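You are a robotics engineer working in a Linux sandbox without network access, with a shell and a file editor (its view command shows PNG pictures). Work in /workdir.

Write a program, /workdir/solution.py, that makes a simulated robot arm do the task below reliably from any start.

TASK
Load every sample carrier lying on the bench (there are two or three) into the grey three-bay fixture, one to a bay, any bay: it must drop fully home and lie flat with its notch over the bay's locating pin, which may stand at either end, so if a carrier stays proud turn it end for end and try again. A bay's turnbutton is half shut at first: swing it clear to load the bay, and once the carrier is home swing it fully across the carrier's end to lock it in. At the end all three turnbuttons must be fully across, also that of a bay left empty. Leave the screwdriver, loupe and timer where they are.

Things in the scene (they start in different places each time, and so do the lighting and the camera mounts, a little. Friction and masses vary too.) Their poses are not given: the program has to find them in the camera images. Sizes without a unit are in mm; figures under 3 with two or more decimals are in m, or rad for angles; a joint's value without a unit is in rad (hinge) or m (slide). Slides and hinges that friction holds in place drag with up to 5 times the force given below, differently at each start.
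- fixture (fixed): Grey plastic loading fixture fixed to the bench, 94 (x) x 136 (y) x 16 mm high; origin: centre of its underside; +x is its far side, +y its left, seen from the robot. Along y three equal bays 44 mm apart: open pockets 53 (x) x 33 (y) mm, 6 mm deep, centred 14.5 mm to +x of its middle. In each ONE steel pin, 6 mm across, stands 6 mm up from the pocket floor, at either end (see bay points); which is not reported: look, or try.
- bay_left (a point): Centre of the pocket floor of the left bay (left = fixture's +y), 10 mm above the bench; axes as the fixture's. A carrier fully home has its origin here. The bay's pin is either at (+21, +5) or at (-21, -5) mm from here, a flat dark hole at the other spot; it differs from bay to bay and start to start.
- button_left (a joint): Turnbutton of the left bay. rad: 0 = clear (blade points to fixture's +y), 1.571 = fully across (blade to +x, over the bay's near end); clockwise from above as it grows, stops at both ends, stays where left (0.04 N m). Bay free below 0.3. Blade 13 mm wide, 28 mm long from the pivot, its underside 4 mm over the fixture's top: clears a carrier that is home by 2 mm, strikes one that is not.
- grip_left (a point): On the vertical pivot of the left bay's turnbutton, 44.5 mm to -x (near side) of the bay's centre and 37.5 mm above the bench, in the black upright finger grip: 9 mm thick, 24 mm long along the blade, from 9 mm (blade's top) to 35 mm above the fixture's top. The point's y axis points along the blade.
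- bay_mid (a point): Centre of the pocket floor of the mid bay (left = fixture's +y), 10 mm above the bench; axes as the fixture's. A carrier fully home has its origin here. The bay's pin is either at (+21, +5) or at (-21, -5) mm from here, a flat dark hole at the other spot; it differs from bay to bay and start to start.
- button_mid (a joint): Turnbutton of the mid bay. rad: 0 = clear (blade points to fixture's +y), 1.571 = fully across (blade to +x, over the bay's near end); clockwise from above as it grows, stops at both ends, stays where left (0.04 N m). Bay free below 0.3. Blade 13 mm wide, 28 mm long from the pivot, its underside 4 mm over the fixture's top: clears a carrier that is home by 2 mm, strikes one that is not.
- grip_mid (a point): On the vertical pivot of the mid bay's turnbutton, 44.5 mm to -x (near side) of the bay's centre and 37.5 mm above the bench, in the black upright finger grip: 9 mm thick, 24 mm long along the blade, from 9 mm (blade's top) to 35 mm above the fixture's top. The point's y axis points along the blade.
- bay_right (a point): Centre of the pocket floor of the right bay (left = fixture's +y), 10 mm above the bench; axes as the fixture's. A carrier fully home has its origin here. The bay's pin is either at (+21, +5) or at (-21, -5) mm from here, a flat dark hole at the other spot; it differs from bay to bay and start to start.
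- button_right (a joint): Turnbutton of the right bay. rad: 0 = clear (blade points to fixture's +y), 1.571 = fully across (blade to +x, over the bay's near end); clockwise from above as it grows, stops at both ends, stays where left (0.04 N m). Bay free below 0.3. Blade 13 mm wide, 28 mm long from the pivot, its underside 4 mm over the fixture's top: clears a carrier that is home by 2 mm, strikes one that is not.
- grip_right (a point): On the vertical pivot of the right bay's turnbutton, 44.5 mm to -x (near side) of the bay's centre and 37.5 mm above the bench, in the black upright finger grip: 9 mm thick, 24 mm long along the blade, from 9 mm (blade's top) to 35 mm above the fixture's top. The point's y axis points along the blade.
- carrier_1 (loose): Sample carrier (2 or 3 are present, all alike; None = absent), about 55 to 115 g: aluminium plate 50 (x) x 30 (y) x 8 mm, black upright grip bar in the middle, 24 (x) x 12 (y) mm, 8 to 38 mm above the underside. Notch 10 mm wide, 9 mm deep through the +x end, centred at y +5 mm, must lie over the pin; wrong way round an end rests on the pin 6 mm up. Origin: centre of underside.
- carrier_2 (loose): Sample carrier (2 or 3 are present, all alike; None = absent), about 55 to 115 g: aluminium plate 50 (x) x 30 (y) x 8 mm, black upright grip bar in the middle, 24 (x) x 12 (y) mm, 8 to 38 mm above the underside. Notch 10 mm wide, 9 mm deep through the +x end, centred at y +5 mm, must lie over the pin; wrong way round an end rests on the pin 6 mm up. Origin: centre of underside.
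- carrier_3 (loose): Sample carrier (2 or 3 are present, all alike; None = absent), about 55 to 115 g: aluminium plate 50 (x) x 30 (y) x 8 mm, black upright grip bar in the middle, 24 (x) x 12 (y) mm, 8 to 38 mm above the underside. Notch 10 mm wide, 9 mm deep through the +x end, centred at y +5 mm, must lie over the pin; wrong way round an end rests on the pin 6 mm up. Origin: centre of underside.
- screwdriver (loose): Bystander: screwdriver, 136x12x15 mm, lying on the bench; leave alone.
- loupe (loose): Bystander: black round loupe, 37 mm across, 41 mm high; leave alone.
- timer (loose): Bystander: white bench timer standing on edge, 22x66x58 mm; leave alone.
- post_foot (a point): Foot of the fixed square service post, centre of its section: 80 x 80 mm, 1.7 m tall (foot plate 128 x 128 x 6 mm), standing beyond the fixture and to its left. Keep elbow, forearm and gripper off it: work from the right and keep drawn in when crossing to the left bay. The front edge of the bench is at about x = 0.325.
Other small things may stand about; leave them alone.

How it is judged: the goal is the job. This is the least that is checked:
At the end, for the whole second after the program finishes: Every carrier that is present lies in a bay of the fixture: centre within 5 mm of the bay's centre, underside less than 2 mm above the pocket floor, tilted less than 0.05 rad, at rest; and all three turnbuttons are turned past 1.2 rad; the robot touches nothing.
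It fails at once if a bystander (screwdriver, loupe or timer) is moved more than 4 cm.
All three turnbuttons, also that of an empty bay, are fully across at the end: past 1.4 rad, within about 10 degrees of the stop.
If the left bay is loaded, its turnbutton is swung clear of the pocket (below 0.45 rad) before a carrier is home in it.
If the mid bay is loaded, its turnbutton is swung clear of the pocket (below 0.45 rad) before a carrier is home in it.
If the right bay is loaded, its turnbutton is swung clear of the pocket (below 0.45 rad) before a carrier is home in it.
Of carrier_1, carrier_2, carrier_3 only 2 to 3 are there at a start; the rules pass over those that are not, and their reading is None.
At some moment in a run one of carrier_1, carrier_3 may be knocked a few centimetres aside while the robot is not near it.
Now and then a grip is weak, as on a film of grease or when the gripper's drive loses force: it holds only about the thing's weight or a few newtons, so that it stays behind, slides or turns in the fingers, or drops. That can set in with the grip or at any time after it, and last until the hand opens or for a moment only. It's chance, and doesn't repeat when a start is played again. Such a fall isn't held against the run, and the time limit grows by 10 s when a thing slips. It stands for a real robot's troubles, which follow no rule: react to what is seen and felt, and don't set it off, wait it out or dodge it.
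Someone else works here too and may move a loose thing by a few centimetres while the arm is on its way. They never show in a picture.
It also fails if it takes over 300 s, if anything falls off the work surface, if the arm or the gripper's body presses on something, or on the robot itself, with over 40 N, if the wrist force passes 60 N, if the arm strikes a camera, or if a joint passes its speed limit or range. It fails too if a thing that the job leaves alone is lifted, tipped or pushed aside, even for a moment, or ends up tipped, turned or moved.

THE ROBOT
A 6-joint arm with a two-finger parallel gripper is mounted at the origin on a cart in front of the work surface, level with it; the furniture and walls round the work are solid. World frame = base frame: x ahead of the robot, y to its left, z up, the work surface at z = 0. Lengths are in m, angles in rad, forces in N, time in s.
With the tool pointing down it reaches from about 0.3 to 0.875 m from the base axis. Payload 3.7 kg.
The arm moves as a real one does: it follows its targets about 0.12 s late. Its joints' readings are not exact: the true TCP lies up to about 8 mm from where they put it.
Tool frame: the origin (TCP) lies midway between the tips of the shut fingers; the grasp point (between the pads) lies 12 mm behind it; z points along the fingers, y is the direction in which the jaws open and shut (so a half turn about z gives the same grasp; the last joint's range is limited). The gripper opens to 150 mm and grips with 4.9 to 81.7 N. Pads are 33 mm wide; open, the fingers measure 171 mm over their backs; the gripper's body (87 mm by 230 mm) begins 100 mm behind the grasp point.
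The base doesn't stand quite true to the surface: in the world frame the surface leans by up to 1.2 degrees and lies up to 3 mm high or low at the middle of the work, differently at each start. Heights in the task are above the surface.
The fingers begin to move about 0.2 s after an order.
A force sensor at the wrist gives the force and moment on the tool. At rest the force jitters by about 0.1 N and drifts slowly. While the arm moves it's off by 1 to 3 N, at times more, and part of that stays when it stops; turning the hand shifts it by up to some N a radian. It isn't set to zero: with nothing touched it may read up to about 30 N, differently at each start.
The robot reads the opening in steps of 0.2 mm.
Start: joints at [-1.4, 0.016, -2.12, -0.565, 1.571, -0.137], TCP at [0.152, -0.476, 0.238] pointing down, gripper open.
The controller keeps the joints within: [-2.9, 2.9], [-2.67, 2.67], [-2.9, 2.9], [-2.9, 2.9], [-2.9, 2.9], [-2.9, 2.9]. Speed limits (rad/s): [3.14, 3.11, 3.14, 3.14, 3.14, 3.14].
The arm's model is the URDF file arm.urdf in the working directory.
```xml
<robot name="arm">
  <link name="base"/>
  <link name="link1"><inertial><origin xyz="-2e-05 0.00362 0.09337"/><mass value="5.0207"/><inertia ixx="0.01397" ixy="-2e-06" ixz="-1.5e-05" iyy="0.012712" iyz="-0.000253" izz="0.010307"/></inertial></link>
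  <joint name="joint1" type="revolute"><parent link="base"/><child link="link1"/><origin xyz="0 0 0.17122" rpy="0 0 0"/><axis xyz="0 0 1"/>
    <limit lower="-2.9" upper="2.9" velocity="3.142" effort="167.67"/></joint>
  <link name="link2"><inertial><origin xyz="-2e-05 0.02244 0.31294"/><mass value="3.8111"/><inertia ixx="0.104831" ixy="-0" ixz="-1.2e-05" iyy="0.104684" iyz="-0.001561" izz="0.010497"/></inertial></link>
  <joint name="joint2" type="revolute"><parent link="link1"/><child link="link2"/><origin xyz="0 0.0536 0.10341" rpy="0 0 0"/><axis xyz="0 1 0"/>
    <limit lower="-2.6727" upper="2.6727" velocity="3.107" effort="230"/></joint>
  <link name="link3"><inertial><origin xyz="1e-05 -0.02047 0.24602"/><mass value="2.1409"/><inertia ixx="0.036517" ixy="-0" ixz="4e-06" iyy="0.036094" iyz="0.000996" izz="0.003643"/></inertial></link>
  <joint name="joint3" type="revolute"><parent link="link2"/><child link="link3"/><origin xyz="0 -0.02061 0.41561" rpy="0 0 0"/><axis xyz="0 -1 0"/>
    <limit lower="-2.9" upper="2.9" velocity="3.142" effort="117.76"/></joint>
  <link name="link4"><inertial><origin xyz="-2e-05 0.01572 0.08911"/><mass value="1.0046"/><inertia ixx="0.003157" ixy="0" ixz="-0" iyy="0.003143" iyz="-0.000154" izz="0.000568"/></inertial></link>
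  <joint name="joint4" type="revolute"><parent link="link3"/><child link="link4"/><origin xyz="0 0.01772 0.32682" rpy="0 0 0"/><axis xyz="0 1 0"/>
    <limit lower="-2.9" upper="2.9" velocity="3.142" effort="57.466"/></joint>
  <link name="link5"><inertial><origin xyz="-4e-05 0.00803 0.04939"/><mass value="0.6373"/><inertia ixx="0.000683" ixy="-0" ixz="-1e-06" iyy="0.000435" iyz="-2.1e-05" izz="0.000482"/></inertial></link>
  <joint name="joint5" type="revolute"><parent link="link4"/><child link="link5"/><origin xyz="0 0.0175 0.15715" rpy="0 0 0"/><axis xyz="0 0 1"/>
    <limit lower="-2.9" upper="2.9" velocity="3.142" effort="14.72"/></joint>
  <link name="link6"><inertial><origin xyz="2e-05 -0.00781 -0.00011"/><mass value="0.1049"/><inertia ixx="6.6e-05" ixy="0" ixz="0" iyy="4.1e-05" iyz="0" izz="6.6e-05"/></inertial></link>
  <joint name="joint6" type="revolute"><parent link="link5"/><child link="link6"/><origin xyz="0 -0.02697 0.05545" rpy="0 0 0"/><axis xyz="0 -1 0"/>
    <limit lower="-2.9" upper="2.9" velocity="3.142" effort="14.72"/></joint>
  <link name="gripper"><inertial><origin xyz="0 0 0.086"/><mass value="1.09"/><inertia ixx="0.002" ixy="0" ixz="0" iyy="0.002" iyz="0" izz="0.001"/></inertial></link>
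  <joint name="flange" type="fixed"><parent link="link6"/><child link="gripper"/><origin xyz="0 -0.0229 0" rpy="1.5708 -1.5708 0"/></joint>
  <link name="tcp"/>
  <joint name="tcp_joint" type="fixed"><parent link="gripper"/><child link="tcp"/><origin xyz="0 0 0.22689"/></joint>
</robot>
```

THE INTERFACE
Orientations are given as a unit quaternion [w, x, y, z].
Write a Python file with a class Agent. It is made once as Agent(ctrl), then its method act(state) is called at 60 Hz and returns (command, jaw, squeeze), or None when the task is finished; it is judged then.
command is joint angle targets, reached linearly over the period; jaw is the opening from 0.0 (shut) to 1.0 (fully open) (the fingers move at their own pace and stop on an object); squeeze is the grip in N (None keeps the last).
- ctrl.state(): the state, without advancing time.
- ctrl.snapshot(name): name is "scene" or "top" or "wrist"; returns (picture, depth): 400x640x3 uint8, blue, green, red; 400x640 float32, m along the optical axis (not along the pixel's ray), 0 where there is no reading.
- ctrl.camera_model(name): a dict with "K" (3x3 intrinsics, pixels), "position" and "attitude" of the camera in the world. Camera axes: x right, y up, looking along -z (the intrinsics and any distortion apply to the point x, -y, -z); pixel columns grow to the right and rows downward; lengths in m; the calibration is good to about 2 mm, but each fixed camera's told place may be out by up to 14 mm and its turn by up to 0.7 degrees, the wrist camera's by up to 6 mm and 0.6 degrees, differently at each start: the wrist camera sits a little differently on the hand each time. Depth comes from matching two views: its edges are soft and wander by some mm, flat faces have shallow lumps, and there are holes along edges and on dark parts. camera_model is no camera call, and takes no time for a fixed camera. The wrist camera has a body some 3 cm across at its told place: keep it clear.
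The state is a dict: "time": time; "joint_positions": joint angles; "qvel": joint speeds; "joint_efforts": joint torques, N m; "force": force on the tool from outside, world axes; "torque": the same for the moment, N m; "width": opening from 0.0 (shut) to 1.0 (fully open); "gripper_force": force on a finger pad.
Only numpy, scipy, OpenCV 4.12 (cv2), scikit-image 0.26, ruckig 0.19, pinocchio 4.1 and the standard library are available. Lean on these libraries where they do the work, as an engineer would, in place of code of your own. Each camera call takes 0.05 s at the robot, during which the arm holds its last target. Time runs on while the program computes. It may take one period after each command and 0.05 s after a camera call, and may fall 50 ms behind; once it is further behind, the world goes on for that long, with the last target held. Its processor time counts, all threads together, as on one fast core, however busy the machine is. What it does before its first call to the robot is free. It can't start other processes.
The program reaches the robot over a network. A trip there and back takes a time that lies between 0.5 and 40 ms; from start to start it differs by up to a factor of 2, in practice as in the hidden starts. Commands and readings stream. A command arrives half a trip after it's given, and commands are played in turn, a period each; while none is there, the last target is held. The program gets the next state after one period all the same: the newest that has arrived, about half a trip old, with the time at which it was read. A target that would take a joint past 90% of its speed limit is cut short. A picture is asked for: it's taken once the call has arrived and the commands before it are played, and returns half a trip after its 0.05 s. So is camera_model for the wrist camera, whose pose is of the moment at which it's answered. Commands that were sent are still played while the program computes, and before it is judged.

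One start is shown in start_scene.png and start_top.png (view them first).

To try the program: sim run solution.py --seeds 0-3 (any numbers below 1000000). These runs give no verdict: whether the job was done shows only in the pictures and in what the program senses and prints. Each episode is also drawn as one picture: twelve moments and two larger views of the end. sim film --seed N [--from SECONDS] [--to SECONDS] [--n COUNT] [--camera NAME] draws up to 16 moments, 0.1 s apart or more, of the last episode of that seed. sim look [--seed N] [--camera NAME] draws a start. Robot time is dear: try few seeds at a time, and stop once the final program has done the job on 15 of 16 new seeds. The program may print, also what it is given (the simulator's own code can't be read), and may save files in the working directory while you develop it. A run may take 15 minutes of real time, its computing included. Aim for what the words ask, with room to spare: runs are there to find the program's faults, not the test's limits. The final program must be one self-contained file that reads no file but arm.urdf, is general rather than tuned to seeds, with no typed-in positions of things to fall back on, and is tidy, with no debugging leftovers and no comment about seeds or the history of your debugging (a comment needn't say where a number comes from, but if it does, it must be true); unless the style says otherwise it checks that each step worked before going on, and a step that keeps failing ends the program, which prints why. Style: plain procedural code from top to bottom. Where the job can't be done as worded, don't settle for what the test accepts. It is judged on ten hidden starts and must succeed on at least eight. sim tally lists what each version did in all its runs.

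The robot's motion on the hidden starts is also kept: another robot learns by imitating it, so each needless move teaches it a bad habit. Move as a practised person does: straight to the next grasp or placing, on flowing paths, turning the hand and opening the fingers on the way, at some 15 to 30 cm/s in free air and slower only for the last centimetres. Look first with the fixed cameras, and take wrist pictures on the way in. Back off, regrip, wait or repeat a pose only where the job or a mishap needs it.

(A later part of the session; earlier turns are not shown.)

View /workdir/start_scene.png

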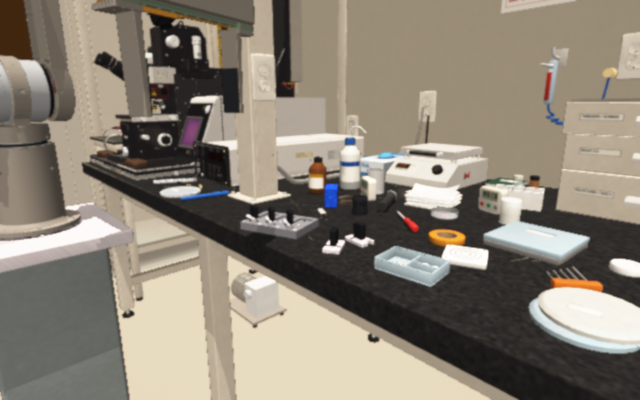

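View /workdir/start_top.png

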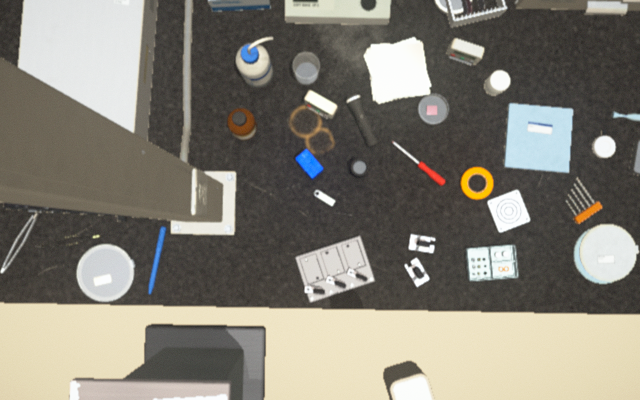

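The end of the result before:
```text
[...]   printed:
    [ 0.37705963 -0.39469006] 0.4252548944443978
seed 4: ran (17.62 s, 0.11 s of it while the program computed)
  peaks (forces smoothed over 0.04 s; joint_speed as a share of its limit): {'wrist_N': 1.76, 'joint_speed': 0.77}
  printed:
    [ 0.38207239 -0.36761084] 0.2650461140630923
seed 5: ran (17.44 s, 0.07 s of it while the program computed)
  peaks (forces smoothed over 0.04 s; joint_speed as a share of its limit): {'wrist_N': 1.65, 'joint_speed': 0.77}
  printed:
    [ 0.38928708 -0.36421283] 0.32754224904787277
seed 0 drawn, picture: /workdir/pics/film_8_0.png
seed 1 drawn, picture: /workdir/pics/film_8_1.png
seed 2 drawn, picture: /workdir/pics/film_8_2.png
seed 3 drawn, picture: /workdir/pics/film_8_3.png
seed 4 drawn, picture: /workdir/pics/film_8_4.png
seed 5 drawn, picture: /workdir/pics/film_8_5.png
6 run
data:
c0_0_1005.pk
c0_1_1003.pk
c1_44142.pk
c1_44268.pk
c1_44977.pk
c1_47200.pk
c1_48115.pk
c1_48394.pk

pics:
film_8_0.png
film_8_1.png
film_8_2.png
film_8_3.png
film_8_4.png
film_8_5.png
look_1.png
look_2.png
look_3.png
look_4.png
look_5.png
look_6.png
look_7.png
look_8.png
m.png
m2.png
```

```bash
cd /workdir; python -c "
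import cv2,numpy as np,pickle,glob
fs=sorted(glob.glob('data/c1_*'))
D,sh,log,F,fy=pickle.load(open(fs[0],'rb'))
im=[s['im'] for s in sh]
for s in sh: print(s['tag'],s['a']['time'],s['b']['time'])
cv2.imwrite('pics/m.png',np.vstack([np.hstack(im[i:i+3]) for i in (0,3,6)]+[np.hstack([im[9],im[10],im[10]])]))
S=[pickle.load(open(f,'rb'))[1] for f in fs]
im=[s[3]['im'] for s in S]+[s[10]['im'] for s in S]
cv2.imwrite('pics/m2.png',np.vstack([np.hstack(im[i:i+3]) for i in (0,3,6,9)]))
"
```

View /workdir/pics/m.png

View /workdir/pics/m2.png

View /workdir/pics/film_8_0.png

```text
start 0.1417 0.2083
high 2.7083 2.775
cal 4.475 4.5417
cal 6.2417 6.3083
cal 8.0083 8.075
cal 9.775 9.8417
cal 12.7417 12.8083
moving 13.1917 13.2583
cal 14.175 14.2417
moving 14.825 14.8917
car 16.0083 16.075
```

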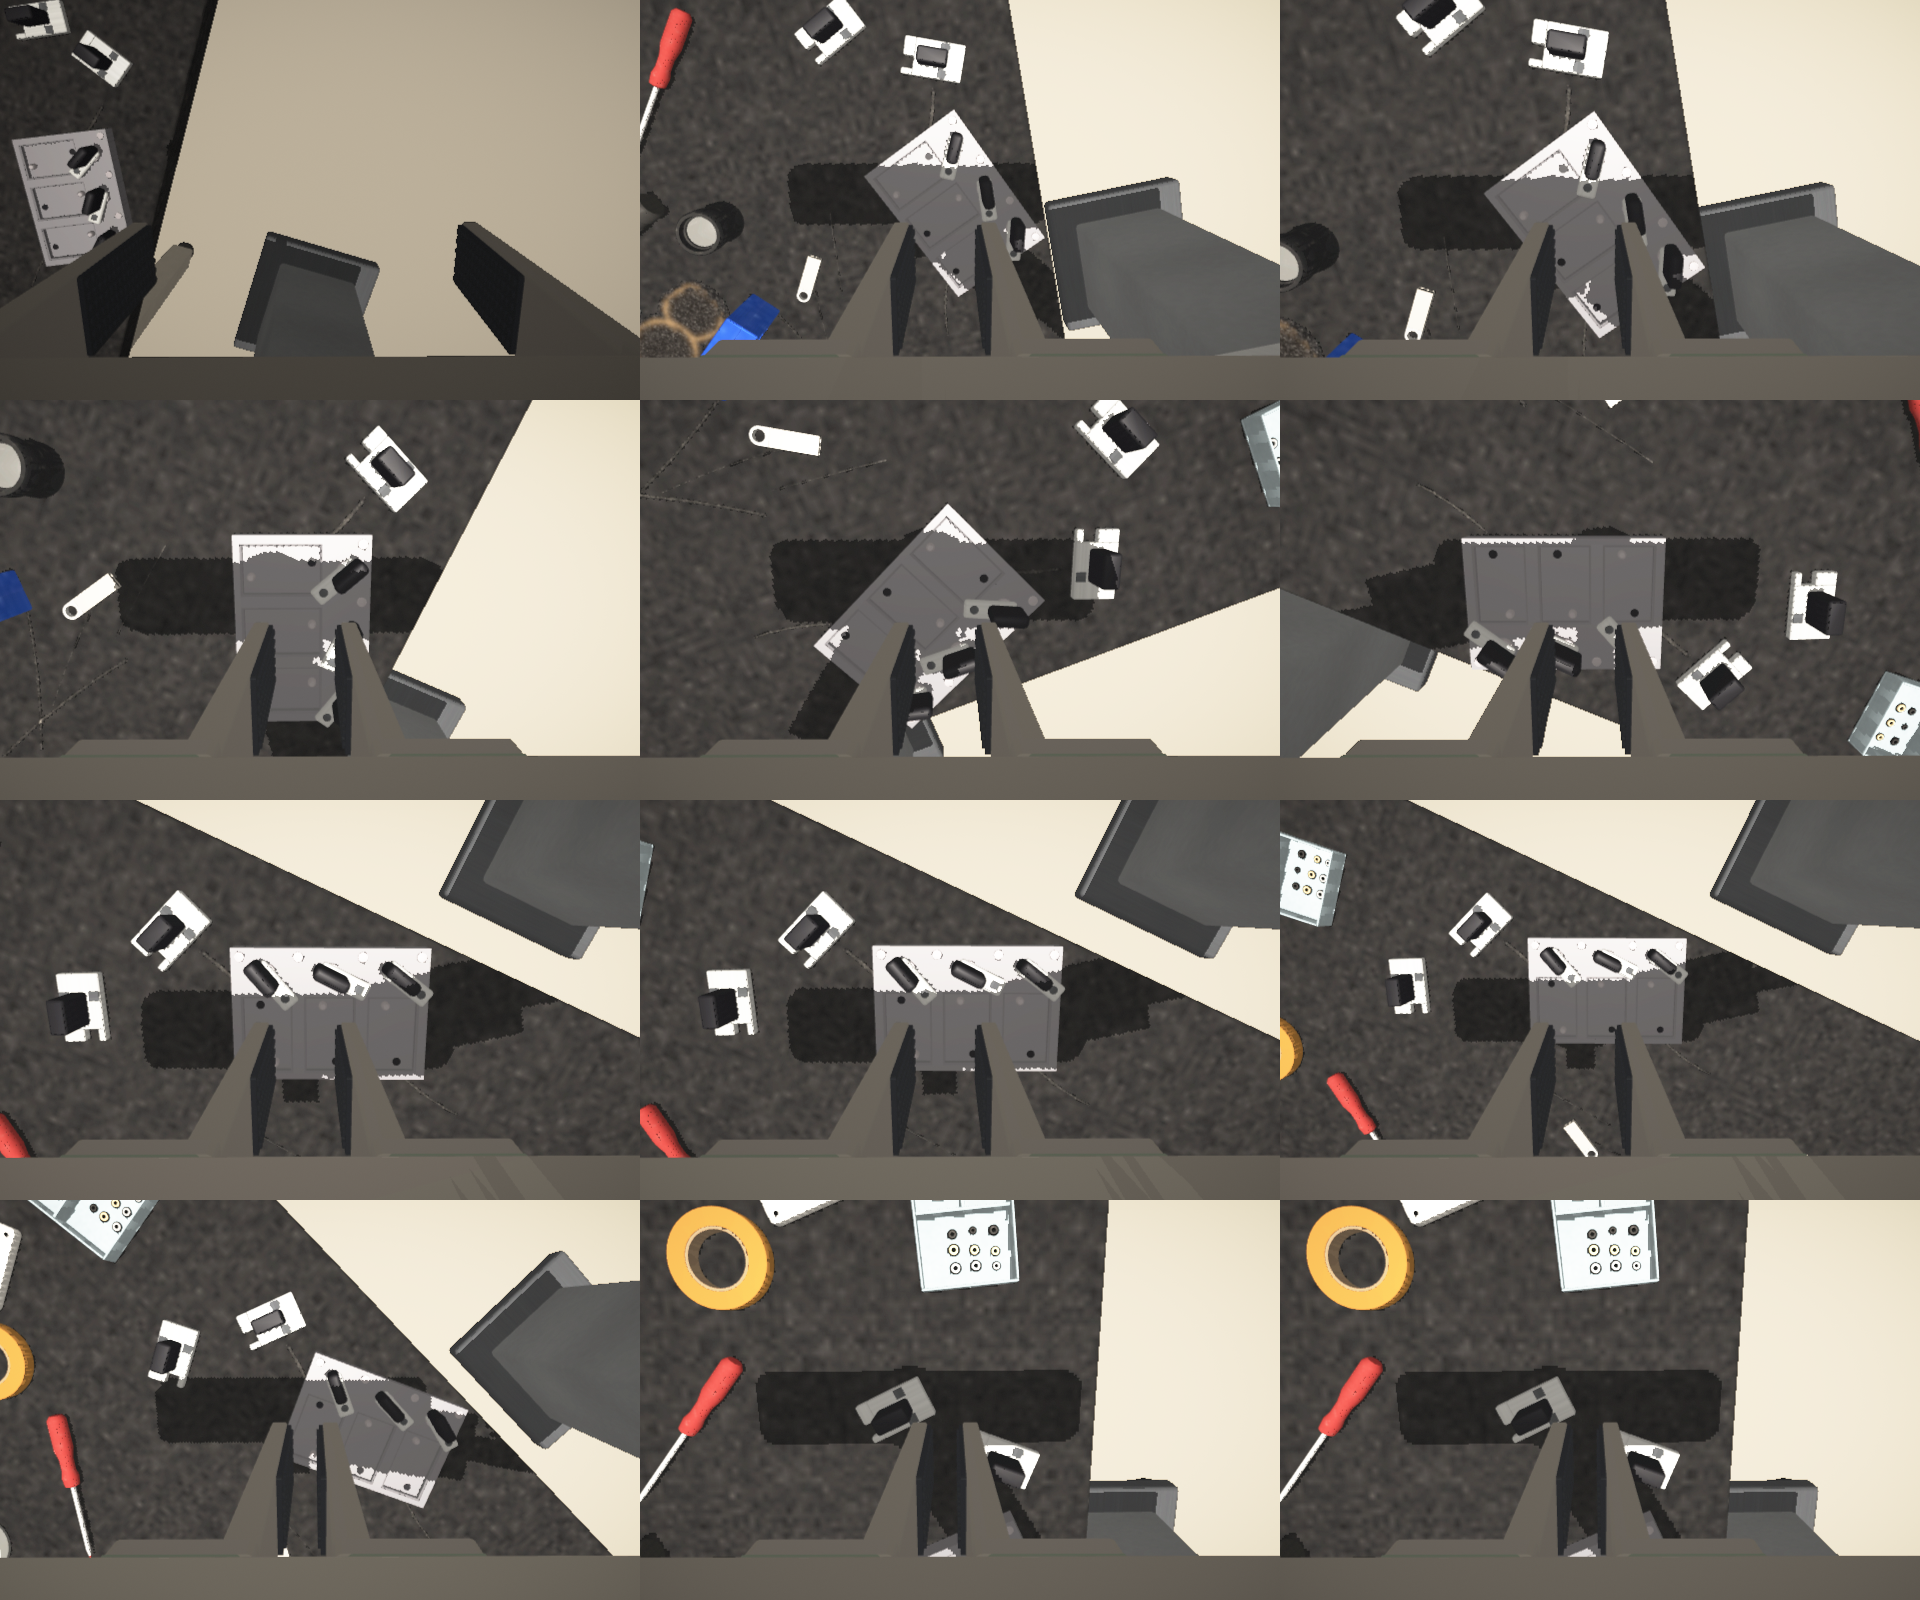

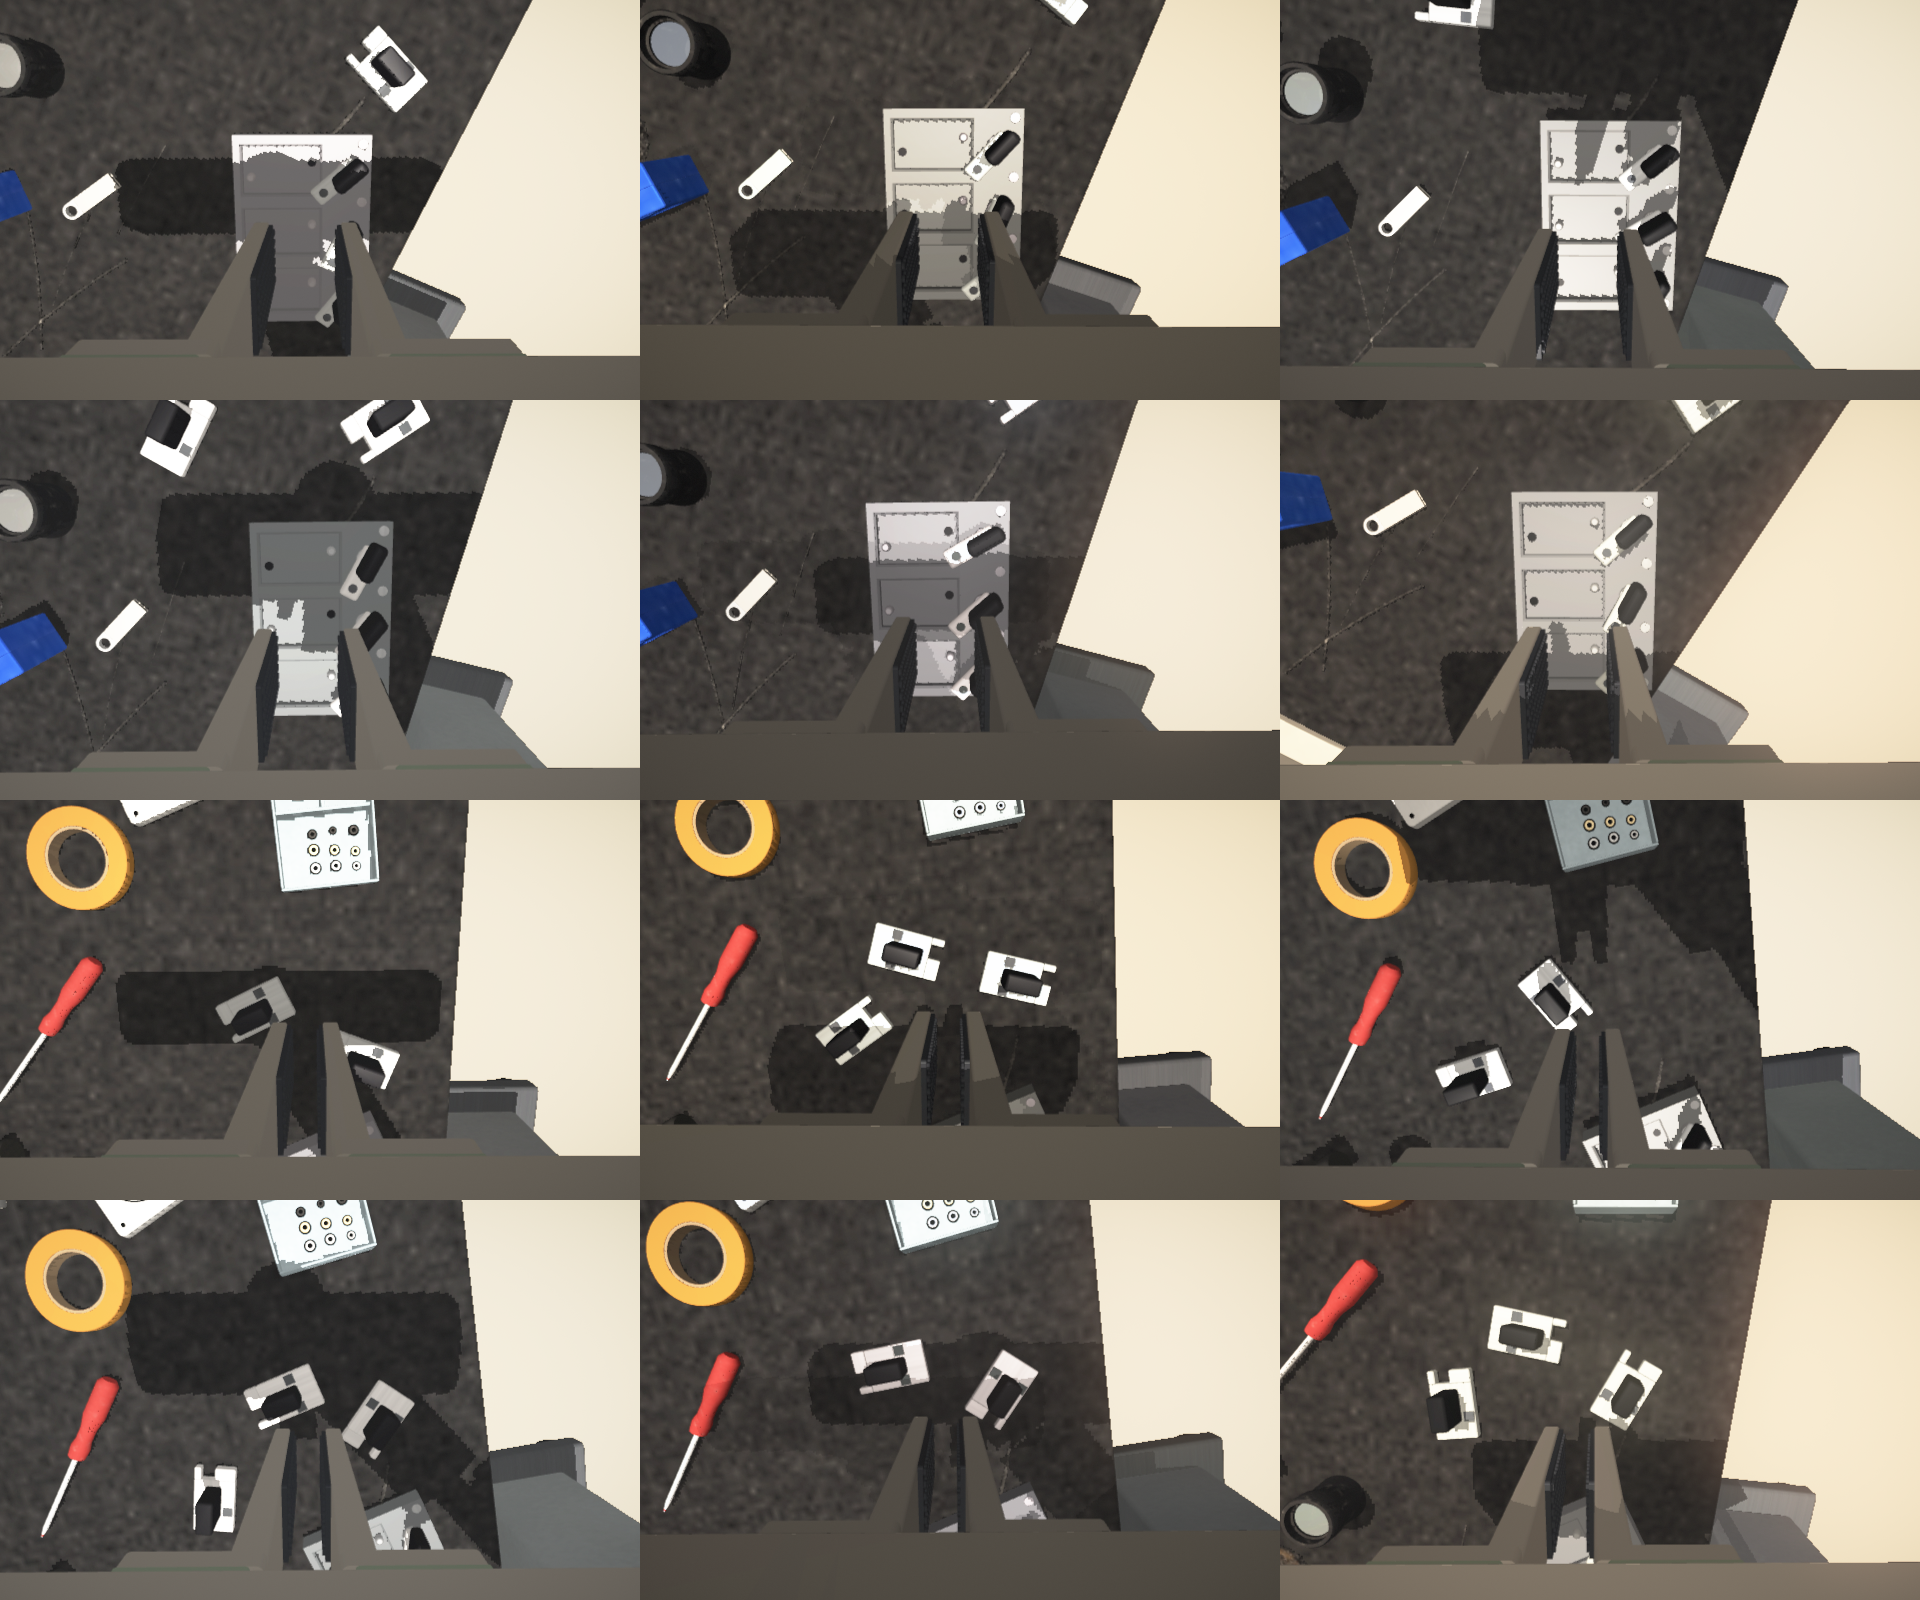

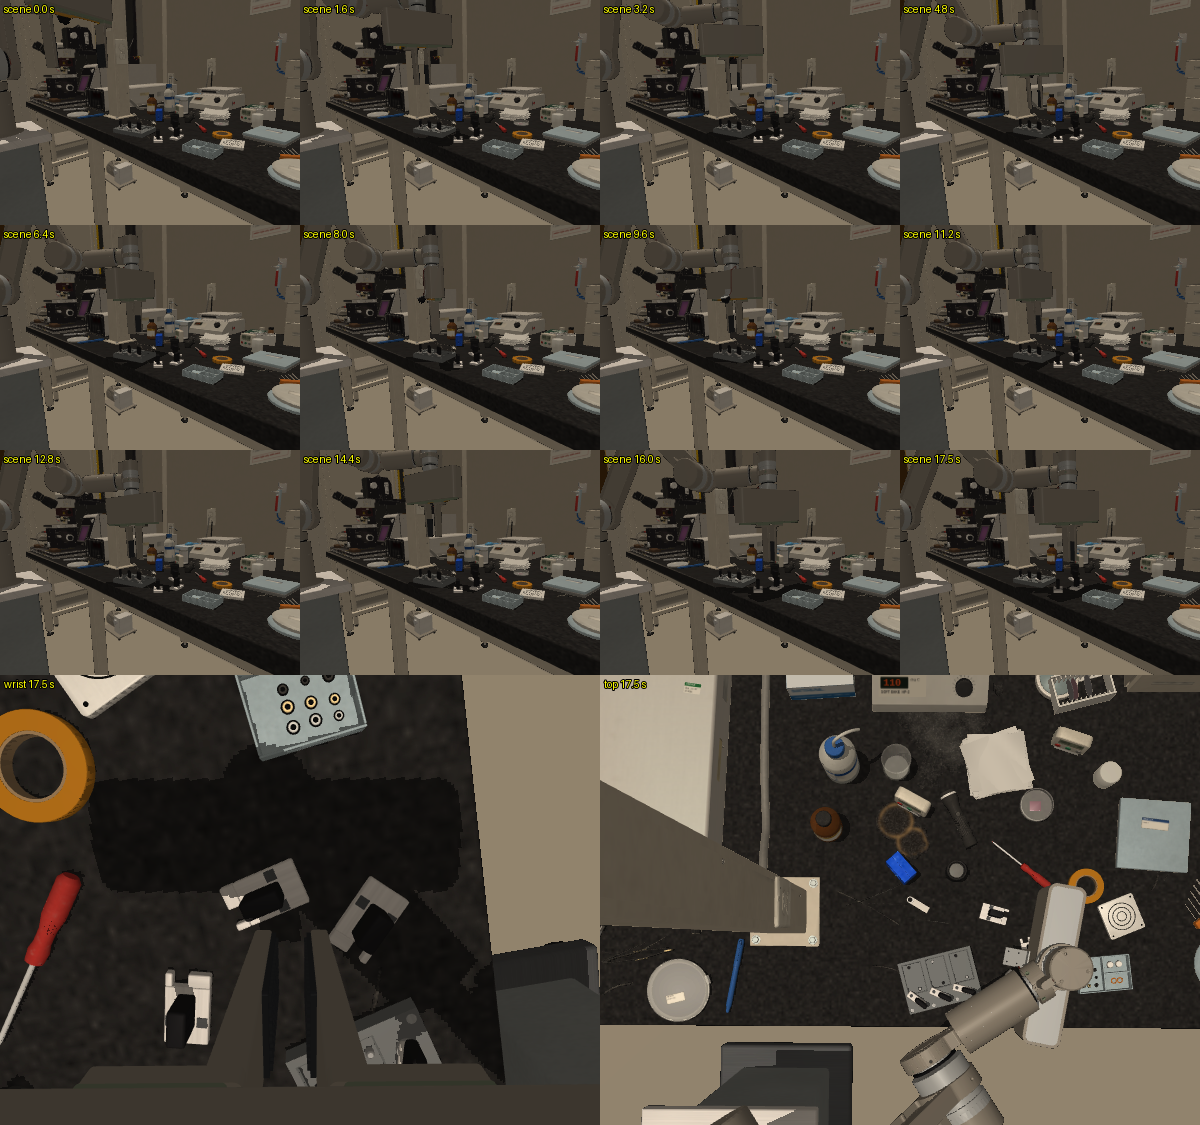

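```bash
cd /workdir; python -c "
import cv2,numpy as np,pickle,glob
fs=sorted(glob.glob('data/c1_*'))
S=[pickle.load(open(f,'rb'))[1] for f in fs]
def z(a,k): return cv2.resize(a,None,fx=k,fy=k,interpolation=cv2.INTER_CUBIC)
g=lambda a:(255*(a/255.)**.6).astype(np.uint8)
cv2.imwrite('pics/m.png',np.vstack([z(g(s[0]['im'][190:390]),2) for s in S[:5]]))
cv2.imwrite('pics/m2.png',np.vstack([np.hstack([z(S[1][6]['im'][100:280,210:450],4),z(S[0][6]['im'][120:300,210:450],4)]),np.hstack([z(S[1][10]['im'][100:280,180:420],4),z(g(S[3][10]['im'][140:320,180:420]),4)])]))
"
```

View /workdir/pics/m.png

View /workdir/pics/m2.png

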